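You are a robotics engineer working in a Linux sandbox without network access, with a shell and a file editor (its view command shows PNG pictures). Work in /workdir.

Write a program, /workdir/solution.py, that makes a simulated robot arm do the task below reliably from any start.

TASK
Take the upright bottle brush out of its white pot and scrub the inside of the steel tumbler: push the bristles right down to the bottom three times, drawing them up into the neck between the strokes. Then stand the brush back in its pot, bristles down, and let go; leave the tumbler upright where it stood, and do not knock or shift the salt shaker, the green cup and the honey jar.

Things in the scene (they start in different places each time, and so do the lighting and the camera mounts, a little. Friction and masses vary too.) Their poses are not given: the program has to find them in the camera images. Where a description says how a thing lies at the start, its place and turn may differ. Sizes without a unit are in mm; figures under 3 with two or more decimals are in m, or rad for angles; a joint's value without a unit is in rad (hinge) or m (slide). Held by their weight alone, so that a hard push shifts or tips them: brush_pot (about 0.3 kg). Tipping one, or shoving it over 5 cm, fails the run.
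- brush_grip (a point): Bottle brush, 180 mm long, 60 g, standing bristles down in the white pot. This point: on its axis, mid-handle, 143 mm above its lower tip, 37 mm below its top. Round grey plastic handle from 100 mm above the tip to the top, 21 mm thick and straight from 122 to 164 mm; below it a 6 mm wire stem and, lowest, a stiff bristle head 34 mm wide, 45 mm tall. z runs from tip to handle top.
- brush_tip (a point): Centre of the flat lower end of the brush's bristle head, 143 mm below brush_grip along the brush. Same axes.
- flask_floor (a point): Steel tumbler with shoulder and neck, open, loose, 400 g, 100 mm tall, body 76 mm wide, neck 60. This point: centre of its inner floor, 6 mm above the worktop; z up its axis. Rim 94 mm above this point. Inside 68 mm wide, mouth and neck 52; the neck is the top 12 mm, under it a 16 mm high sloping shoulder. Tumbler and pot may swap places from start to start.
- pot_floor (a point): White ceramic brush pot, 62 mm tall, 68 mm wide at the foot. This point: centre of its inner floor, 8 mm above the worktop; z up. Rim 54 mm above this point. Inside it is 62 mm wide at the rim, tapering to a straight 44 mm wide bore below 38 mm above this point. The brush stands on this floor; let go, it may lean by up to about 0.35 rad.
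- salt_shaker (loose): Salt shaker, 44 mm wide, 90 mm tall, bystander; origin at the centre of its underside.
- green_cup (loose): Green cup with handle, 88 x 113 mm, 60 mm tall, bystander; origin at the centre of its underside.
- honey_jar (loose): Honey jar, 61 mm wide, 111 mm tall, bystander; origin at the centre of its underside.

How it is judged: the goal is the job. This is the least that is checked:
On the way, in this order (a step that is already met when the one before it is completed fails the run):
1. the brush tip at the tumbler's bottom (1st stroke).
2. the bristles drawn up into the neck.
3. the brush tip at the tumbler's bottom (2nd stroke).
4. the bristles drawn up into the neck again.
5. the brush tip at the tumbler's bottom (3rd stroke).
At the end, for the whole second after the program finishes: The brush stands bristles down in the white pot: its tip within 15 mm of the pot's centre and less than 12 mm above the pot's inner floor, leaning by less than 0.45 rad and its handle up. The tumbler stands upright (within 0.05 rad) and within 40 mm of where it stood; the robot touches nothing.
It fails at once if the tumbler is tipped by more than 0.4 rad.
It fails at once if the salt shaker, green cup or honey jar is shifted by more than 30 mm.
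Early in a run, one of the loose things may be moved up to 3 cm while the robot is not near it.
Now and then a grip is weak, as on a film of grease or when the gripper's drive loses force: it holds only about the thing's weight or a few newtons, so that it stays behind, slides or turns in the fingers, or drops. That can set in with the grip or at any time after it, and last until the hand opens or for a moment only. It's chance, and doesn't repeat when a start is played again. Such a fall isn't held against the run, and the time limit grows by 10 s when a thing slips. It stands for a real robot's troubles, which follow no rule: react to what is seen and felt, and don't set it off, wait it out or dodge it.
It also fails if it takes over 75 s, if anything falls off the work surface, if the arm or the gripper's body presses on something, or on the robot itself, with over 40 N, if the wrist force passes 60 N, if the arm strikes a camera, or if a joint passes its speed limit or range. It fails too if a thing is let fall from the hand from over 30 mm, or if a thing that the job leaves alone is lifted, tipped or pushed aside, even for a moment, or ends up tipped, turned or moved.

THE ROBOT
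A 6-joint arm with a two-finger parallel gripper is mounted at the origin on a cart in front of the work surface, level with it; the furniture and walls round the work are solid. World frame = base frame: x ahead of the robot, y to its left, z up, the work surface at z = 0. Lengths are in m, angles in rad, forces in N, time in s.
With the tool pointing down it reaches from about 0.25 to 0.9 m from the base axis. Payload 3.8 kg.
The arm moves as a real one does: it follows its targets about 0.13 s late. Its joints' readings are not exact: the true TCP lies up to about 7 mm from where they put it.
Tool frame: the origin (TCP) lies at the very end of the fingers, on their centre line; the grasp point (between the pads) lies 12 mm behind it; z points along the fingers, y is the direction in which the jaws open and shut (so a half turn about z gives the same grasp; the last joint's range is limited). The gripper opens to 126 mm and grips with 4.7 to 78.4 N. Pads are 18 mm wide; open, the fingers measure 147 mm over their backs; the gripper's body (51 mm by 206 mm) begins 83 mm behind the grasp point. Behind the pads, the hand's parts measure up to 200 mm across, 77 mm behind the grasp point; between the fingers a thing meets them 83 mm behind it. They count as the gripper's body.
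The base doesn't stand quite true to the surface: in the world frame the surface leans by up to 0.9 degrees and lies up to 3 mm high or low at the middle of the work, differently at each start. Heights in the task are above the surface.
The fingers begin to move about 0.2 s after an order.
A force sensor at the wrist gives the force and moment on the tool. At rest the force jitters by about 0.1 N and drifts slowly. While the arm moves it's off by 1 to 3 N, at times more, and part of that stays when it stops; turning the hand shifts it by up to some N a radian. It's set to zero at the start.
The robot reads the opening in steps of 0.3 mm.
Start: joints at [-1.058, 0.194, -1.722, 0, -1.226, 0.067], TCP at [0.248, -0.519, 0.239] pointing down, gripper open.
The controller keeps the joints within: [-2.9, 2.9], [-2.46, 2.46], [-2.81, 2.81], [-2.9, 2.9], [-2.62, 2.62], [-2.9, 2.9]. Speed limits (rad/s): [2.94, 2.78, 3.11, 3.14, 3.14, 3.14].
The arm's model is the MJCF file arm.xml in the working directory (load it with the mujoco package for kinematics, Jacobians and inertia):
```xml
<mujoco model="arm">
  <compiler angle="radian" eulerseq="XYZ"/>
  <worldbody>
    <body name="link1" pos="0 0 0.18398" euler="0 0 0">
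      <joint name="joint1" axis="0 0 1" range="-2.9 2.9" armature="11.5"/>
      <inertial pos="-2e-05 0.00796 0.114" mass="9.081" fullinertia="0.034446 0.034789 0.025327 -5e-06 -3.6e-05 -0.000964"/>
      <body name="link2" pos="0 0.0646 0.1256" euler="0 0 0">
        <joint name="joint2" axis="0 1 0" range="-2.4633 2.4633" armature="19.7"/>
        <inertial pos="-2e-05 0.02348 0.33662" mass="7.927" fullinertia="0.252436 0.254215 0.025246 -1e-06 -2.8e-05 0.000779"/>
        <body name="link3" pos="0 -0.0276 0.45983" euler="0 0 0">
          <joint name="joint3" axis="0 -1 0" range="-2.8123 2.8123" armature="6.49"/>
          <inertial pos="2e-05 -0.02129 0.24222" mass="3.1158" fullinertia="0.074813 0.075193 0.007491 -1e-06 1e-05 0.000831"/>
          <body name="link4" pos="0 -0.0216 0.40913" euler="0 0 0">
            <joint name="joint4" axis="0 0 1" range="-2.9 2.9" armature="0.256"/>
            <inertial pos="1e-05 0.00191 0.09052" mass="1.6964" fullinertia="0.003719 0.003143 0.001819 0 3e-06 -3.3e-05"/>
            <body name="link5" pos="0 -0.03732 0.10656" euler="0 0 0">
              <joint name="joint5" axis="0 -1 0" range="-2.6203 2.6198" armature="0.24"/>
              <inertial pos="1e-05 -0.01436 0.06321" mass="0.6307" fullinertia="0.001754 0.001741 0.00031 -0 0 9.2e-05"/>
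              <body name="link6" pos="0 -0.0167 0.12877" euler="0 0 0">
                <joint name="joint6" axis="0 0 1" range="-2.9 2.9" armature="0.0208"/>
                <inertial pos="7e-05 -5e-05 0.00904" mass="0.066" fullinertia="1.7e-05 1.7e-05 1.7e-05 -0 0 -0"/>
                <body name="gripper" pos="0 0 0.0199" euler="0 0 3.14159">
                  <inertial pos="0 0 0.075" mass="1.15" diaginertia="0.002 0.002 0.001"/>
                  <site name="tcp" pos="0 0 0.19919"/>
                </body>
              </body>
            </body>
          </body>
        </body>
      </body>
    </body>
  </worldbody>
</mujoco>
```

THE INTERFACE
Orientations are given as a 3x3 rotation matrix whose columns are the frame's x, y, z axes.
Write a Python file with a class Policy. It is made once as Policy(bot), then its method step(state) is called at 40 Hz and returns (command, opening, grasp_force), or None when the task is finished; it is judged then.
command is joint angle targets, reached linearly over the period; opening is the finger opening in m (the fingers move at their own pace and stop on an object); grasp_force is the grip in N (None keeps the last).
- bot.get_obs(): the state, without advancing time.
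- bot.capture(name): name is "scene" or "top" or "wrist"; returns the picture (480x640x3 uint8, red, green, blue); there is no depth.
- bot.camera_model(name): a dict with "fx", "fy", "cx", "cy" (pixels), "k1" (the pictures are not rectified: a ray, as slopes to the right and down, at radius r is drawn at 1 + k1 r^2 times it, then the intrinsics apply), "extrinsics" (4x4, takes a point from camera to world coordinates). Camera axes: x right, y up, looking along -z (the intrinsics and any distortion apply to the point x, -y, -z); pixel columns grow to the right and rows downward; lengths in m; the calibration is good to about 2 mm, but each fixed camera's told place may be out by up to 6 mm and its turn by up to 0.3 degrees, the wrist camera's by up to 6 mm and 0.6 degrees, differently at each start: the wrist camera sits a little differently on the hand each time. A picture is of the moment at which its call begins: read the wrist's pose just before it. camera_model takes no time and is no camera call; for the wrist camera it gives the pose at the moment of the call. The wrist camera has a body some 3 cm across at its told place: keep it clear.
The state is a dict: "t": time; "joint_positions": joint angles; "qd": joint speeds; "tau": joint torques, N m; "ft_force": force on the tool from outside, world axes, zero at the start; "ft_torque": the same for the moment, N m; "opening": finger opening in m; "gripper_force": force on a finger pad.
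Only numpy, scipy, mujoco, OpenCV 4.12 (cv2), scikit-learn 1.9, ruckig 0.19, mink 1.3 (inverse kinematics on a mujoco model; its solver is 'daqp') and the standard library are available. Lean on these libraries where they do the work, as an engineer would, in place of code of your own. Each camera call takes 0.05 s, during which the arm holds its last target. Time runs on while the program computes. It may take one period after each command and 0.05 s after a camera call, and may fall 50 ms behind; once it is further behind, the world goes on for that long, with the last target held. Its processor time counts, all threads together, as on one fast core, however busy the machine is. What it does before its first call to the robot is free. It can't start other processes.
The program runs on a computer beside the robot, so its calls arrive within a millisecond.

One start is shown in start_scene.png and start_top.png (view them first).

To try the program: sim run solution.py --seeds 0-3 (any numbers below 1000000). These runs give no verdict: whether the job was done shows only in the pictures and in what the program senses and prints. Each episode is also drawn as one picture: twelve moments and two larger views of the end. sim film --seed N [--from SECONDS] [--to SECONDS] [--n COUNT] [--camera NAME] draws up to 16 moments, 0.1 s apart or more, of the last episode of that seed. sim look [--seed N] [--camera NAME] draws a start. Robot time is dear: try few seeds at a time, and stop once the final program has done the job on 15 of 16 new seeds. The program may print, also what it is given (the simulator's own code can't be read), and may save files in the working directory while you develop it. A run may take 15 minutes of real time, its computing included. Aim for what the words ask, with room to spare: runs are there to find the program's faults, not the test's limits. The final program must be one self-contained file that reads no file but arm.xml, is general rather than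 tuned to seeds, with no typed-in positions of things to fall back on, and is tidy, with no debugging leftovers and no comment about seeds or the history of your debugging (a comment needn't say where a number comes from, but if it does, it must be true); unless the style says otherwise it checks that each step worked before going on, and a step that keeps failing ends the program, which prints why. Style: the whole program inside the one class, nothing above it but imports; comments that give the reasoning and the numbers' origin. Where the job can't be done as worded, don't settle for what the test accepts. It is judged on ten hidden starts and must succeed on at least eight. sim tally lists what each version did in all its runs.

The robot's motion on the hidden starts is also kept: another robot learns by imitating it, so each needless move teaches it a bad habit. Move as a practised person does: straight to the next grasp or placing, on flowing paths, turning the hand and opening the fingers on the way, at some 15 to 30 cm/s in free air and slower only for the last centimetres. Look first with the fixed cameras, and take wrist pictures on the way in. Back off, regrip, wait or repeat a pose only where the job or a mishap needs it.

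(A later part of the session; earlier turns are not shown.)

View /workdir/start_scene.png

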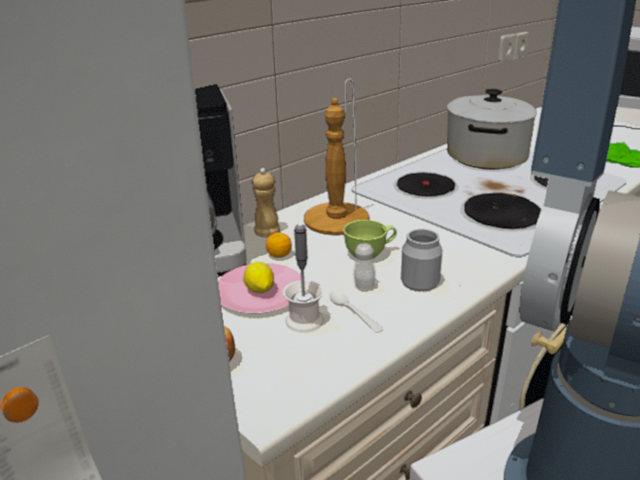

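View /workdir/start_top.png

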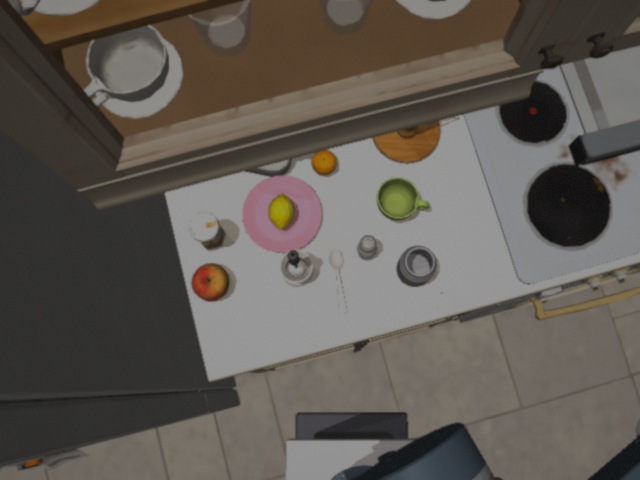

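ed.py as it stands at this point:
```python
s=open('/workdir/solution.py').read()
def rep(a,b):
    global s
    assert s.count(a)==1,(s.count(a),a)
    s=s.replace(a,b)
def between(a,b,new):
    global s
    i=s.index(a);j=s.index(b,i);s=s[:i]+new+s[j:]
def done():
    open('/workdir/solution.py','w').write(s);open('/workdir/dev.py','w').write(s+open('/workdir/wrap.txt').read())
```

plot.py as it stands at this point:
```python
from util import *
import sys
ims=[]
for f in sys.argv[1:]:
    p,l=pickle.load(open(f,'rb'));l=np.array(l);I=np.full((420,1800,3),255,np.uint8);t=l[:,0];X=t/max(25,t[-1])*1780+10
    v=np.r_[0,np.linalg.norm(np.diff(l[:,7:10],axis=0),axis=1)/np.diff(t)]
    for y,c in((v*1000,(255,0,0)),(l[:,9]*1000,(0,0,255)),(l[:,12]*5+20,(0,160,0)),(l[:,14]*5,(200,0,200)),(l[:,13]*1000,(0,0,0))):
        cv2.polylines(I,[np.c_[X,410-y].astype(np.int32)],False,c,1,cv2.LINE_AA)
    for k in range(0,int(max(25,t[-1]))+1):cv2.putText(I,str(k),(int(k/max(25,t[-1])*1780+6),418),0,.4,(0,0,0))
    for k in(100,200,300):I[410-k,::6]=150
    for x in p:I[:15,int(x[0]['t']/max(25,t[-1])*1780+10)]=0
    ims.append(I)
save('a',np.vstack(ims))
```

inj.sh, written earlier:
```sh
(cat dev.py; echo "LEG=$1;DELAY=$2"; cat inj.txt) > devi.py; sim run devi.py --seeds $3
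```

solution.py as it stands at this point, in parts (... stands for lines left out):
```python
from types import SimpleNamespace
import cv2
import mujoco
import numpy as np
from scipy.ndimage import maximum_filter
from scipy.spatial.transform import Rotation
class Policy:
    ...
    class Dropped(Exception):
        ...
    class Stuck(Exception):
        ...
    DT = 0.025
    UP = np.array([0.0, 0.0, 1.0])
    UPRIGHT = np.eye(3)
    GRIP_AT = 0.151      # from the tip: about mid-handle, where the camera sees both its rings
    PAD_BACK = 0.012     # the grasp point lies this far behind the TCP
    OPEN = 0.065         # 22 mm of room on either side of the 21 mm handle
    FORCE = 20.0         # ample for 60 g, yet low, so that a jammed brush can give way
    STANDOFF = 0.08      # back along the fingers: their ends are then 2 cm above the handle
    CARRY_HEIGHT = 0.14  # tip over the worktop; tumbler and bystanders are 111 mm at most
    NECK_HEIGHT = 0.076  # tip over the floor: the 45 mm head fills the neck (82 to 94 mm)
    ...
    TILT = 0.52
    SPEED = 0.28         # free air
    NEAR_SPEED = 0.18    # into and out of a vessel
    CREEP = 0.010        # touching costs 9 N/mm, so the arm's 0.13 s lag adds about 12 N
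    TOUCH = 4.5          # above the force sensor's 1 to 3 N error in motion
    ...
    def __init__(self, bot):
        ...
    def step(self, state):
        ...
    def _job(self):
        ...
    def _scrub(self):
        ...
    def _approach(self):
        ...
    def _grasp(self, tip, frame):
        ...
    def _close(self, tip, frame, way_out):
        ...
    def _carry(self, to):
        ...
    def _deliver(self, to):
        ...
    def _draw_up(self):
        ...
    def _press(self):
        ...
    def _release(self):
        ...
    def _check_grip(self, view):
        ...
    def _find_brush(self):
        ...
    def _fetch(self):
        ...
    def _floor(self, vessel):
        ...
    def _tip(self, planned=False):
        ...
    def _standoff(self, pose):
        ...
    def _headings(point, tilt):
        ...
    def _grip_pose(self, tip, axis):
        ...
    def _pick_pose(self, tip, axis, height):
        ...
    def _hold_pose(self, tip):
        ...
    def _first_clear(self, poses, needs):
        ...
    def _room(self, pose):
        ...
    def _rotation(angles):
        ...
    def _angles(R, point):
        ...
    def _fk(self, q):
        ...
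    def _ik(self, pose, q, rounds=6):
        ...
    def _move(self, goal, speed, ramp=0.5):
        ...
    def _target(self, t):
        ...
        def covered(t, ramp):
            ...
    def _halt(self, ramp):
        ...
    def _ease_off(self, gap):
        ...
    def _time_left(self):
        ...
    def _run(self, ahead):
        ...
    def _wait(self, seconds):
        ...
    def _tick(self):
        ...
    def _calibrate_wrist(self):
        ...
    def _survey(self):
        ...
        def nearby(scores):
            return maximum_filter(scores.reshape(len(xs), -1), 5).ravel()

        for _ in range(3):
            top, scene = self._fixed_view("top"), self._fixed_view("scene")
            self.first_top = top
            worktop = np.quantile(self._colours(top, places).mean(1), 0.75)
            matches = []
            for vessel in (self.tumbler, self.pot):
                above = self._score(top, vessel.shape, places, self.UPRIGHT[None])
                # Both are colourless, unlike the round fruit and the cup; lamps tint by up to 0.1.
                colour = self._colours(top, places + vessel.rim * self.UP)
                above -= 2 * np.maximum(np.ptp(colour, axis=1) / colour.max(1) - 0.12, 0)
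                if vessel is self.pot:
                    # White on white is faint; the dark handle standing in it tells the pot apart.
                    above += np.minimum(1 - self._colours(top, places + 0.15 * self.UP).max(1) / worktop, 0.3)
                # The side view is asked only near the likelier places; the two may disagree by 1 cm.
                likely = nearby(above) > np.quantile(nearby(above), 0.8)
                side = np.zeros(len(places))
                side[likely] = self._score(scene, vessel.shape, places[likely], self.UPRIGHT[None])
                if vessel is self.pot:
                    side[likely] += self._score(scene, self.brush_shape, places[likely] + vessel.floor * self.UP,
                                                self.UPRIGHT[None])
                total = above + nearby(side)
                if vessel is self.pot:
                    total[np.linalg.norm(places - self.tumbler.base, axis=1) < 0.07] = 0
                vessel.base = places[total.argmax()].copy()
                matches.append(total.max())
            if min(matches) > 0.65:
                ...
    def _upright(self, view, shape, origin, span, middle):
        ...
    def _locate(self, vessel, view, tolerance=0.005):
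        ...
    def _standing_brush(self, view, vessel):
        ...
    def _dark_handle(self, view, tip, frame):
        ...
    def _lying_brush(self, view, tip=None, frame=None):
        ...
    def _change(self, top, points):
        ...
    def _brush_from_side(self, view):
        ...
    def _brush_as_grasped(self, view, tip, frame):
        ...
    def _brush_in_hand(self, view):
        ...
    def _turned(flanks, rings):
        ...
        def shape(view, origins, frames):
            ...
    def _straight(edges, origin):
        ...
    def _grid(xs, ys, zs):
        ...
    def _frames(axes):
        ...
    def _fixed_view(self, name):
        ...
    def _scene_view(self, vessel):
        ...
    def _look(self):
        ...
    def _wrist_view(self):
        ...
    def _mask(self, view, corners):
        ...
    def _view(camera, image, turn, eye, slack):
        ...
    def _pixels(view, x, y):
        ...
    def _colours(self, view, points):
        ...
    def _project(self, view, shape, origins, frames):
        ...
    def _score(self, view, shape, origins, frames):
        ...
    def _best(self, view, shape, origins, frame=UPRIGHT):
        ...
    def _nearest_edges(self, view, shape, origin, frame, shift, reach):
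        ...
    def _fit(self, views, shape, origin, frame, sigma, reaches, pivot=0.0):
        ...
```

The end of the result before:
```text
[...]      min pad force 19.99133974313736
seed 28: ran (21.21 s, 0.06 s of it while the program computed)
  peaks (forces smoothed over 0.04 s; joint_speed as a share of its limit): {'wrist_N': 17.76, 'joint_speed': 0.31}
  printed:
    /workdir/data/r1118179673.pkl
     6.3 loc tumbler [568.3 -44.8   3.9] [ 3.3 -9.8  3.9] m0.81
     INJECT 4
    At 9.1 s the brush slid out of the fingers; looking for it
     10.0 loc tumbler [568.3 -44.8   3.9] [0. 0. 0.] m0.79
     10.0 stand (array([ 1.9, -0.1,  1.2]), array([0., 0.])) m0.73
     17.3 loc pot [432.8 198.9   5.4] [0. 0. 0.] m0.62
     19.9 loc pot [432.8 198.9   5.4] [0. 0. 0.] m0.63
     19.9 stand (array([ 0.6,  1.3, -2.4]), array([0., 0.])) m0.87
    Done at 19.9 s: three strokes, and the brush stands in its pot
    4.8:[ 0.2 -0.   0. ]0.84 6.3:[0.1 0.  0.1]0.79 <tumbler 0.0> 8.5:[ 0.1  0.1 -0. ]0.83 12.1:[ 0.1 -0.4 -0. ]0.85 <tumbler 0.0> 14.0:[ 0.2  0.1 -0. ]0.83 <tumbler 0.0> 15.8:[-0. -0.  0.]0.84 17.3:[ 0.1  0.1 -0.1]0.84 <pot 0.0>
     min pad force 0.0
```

```bash
cd /workdir; python - <<'E'
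w=open('wrap.txt').read().replace("z=s.vessel.base[2];","z=s.vessel.felt;").replace("(s.vessel.base[2]-z)","(s.vessel.felt-z)");open('wrap.txt','w').write(w)
from ed import *
rep("min(matches) > 0.65","min(matches) > 0.5")
done()
E
cat > inj3.txt <<'E'

_D=Policy
class Policy(_D):
    def _survey(s):
        _D._survey(s); r=np.random.default_rng(int(abs(s.pot.base@[1e4,3e5,0])))
        for v in(s.pot,s.tumbler):
            a=r.uniform(0,6.28); v.base[:2]+=.03*np.array([np.cos(a),np.sin(a)]); print(' offset',v.name,30*np.cos(a),30*np.sin(a))
E
mv data/r*.pkl old; cat dev.py inj3.txt > devi.py; sim run devi.py --seeds 29-32 | grep -v drawn; python plot.py data/r*.pkl; sh inj.sh 1 0.5 19,22 | grep -v drawn;  sh inj.sh 2 0.6 23 | grep -v drawn
```

View /workdir/pics/a.png

```text
seed 29: ran (17.67 s, 0.07 s of it while the program computed)
  peaks (forces smoothed over 0.04 s; joint_speed as a share of its limit): {'wrist_N': 17.07, 'joint_speed': 0.36}
  printed:
    /workdir/data/r1246300706.pkl
     offset pot -20.40025517209467 21.996126679791256
     offset tumbler -6.907532596864437 -29.193937614224897
     6.5 loc tumbler [473.1 -58.9   5.4] [10.  25.3  5.4] m0.60
     6.8 loc tumbler [473.1 -58.9   5.4] [0. 0. 0.] m0.63
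     13.8 loc pot [448.3 141.1   4.6] [0. 0. 0.] m0.49
     16.3 loc pot [448.3 141.1   4.6] [0. 0. 0.] m0.67
     16.3 stand (array([ 0.8,  1.7, -1. ]), array([0., 0.])) m0.80
    Done at 16.3 s: three strokes, and the brush stands in its pot
    5.1:[ 0.8  0.3 -0.4]0.82 6.5:[ 0.4 -0.1 -0.2]0.80 6.8:[-0.2  0.2  0.2]0.78 <tumbler 2.1> 9.0:[ 0.  -0.1  0.1]0.80 <tumbler -0.1> 10.8:[ 0.2 -0.  -0.1]0.78 <tumbler -0.1> 12.6:[-0.  -0.1  0. ]0.80 13.8:[ 0.6  0.3 -0.2]0.84 <pot -0.3>
     min pad force 19.93870430458628
seed 30: ran (18.14 s, 0.07 s of it while the program computed)
  peaks (forces smoothed over 0.04 s; joint_speed as a share of its limit): {'wrist_N': 19.03, 'joint_speed': 0.29}
  printed:
    /workdir/data/r1245876186.pkl
     offset pot -0.6483761385748938 29.9929926546673
     offset tumbler 23.097508101926735 19.144323427100495
     6.7 loc tumbler [437.3 -86.9   0.6] [-15.7 -21.1   0.6] m0.84
     7.1 loc tumbler [437.3 -86.9   0.6] [0. 0. 0.] m0.80
     14.3 loc pot [454.3 184.9   1.5] [0. 0. 0.] m0.61
     16.8 loc pot [454.3 184.9   1.5] [0. 0. 0.] m0.55
     16.8 stand (array([0.7, 2.1, 2.1]), array([0., 0.])) m0.75
    Done at 16.8 s: three strokes, and the brush stands in its pot
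    5.3:[ 0.9  0.1 -0.4]0.82 6.7:[ 0.2 -0.  -0.1]0.82 7.1:[-0.2  0.1  0.1]0.84 <tumbler 2.0> 9.3:[-0.2 -0.1  0.1]0.86 <tumbler -0.9> 11.1:[-0.3  1.7 -1.1]0.84 <tumbler 1.1> 12.8:[-0.  -0.1  0.1]0.86 14.3:[ 0.3 -0.1 -0.2]0.82 <pot -0.1>
     min pad force 19.955036674097766
seed 31: ran (19.96 s, 0.06 s of it while the program computed)
  peaks (forces smoothed over 0.04 s; joint_speed as a share of its limit): {'wrist_N': 36.53, 'joint_speed': 0.56}
  printed:
    /workdir/data/r1246877732.pkl
     offset pot 11.32772403784107 -27.77917687985945
     offset tumbler -2.4855140460866663 -29.89685970008733
     5.7 loc tumbler [454.1  63.2   0.1] [ 1.5 28.1  0.1] m0.73
     6.1 loc tumbler [454.1  63.2   0.1] [0. 0. 0.] m0.82
    At 10.4 s the grip is weak: 20 N, brush moved 8 mm
     12.6 loc tumbler [454.1  63.2   0.1] [0. 0. 0.] m0.77
     12.6 stand (array([1.6, 2.8, 0.1]), array([0., 0.])) m0.72
     16.1 loc pot [ 561.  -157.     2.6] [0. 0. 0.] m0.49
     18.6 loc pot [ 561.  -157.     2.6] [0. 0. 0.] m0.47
     18.6 stand (array([ 2.7,  0.8, -4.1]), array([0., 0.])) m0.83
    Done at 18.6 s: three strokes, and the brush stands in its pot
    4.4:[ 1.7 -0.2 -0.6]0.78 5.7:[-1.3  0.1  0.5]0.85 6.1:[-0.3 -0.   0.1]0.75 <tumbler -4.8> 8.9:[-3.2  1.9 -4.8]0.79 <tumbler 5.3> 10.4:[ 0.8  0.8 -2.5]0.72 <tumbler 1.1> 14.7:[ 0.7  0.1 -0.3]0.85 16.1:[-0.4  0.1  0.2]0.79 <pot -1.2>
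     min pad force 11.08827827944803
seed 32: ran (18.52 s, 0.07 s of it while the program computed)
  peaks (forces smoothed over 0.04 s; joint_speed as a share of its limit): {'wrist_N': 18.42, 'joint_speed': 0.59}
  printed:
    /workdir/data/r1245864901.pkl
     offset pot 29.244346218169476 6.690905340223893
     offset tumbler 29.890418336754546 2.5618141333452753
     6.7 loc tumbler [493.6 222.9   2.8] [-26.2  -9.7   2.8] m0.79
     7.1 loc tumbler [493.6 222.9   2.8] [0. 0. 0.] m0.70
     14.7 loc pot [ 482.3 -161.7    4.7] [0. 0. 0.] m0.59
     17.2 loc pot [ 482.3 -161.7    4.7] [0. 0. 0.] m0.45
     17.2 stand (array([ 2.1,  0.1, -2.8]), array([0., 0.])) m0.83
    Done at 17.2 s: three strokes, and the brush stands in its pot
    4.8:[ 0.3 -0.  -0.1]0.82 6.7:[ 0.1  0.1 -0. ]0.88 7.1:[ 0.1 -0.1 -0.1]0.82 <tumbler 2.0> 9.3:[-0.1 -0.1  0.1]0.81 <tumbler 0.0> 11.0:[-0.1  0.1  0.1]0.81 <tumbler -0.1> 12.8:[ 0.  0. -0.]0.82 14.7:[-0.   0.   0.1]0.82 <pot -0.3>
     min pad force 19.991859756410122
4 run
seed 19: ran (10.37 s, 0.22 s of it while the program computed)
  peaks (forces smoothed over 0.04 s; joint_speed as a share of its limit): {'wrist_N': 2.0, 'joint_speed': 0.61}
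  printed:
    /workdir/data/r1398654170.pkl
    At 5.8 s the brush slid out of the fingers; looking for it
     lying m0.80
     8.9 lying [539.3 227.2  11.4] [31.  94.9 -5. ]
    Stopped after 0 strokes: the fallen brush lies too near the furniture to be picked up
    4.8:[ 2.6 -0.5  1.3]0.77
     min pad force 0.0
seed 22: stopped at 17.62 s: the force at the wrist passed 60 N (17.62 s, 0.19 s of it while the program computed)
  peaks (forces smoothed over 0.04 s; joint_speed as a share of its limit): {'wrist_N': 61.9, 'joint_speed': 0.61}
  printed:
    /workdir/data/r1398350738.pkl
    At 5.1 s the brush slid out of the fingers; looking for it
     lying m0.42
     7.8 lying [351.6  74.4  11.4] [-50.9  86.   -5.1]
     lying m0.72
     11.3 lying [359.7  67.4  15.7] [-50.2  86.1  -7.5]
2 run
seed 23: ran (37.93 s, 0.35 s of it while the program computed)
  peaks (forces smoothed over 0.04 s; joint_speed as a share of its limit): {'wrist_N': 41.46, 'joint_speed': 0.64}
  printed:
    /workdir/data/r1462747389.pkl
     6.7 loc tumbler [ 461.2 -147.5    6.8] [1.2 2.5 6.8] m0.74
    At 13.5 s the brush slid out of the fingers; looking for it
     lying m0.71
     16.5 lying [495.1 140.7  11.5] [17.9 98.3 -5.3]
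     lying m0.78
     20.4 lying [494.7 142.9  17. ] [13.9 98.8 -6.2]
     side [130.   -0.    2.4] [131.7   1.9  -1.5]
     36.4 loc pot [437.9 216.    3.3] [-0.5  6.  -2.7] m0.57
     36.4 stand (array([ -2. , -12.2,   7.1]), array([ 4.3, 46.9])) m0.84
    Done at 36.4 s: three strokes, and the brush stands in its pot
    4.9:[ 0.3  0.1 -0.1]0.76 6.7:[ 0.4 -0.4 -0.2]0.72 <tumbler 1.9> 8.9:[-0.1  0.2  0.1]0.78 <tumbler -0.0> 10.6:[0.1 0.  0. ]0.80 <tumbler -0.1> 12.4:[-0.2 -0.1  0.2]0.80 <pot 1.3>
     min pad force 0.0
1 run
```

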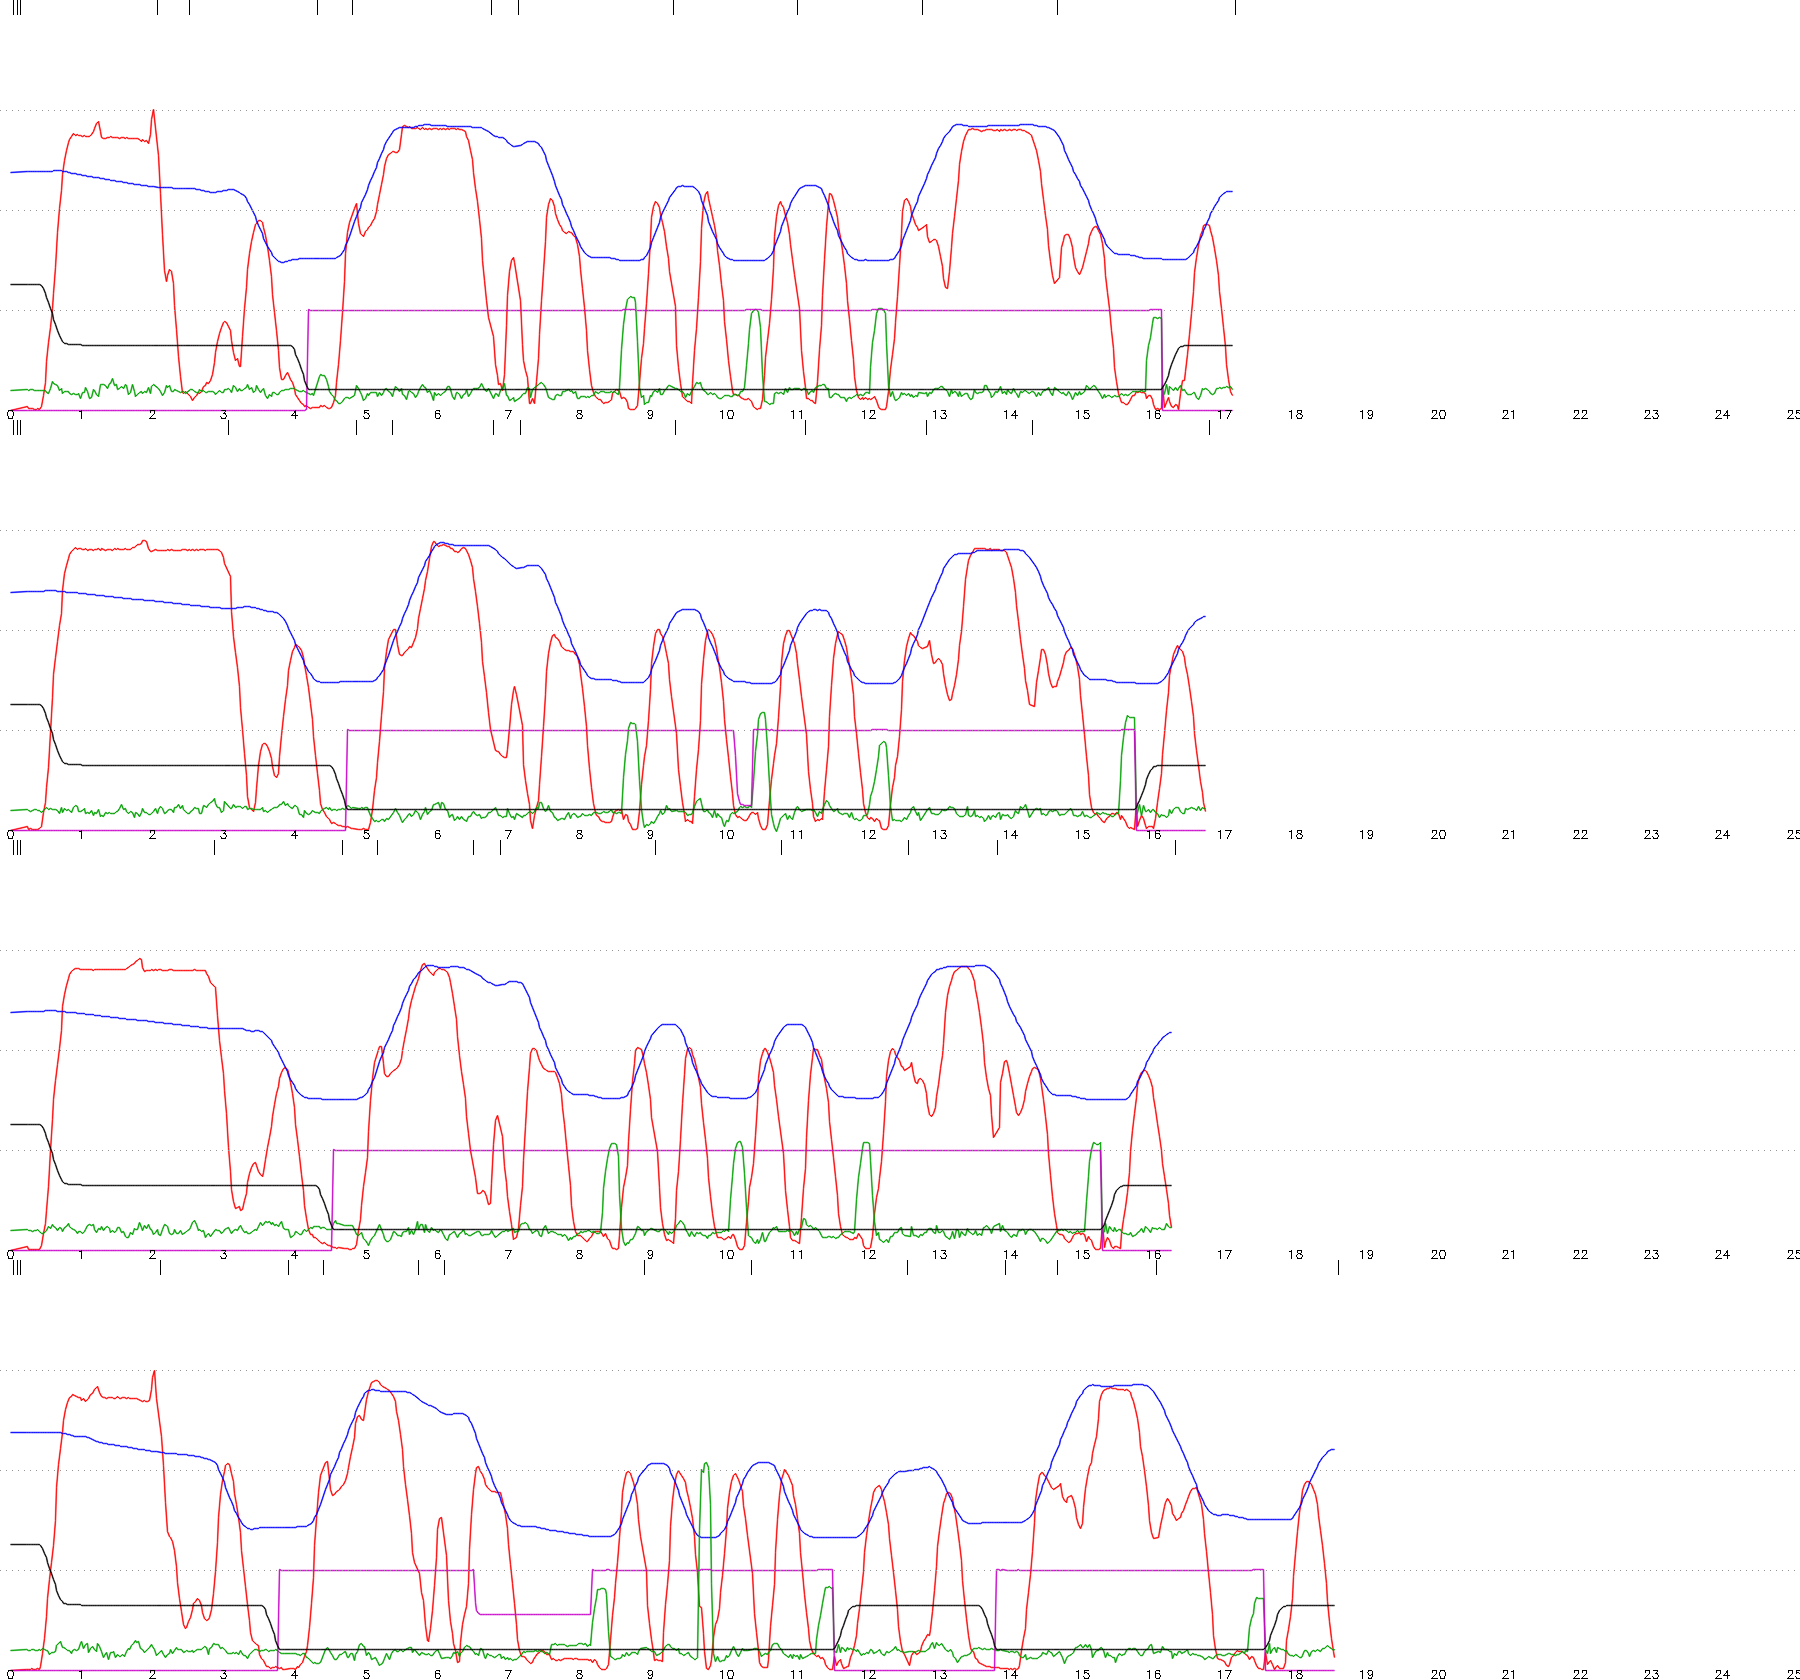

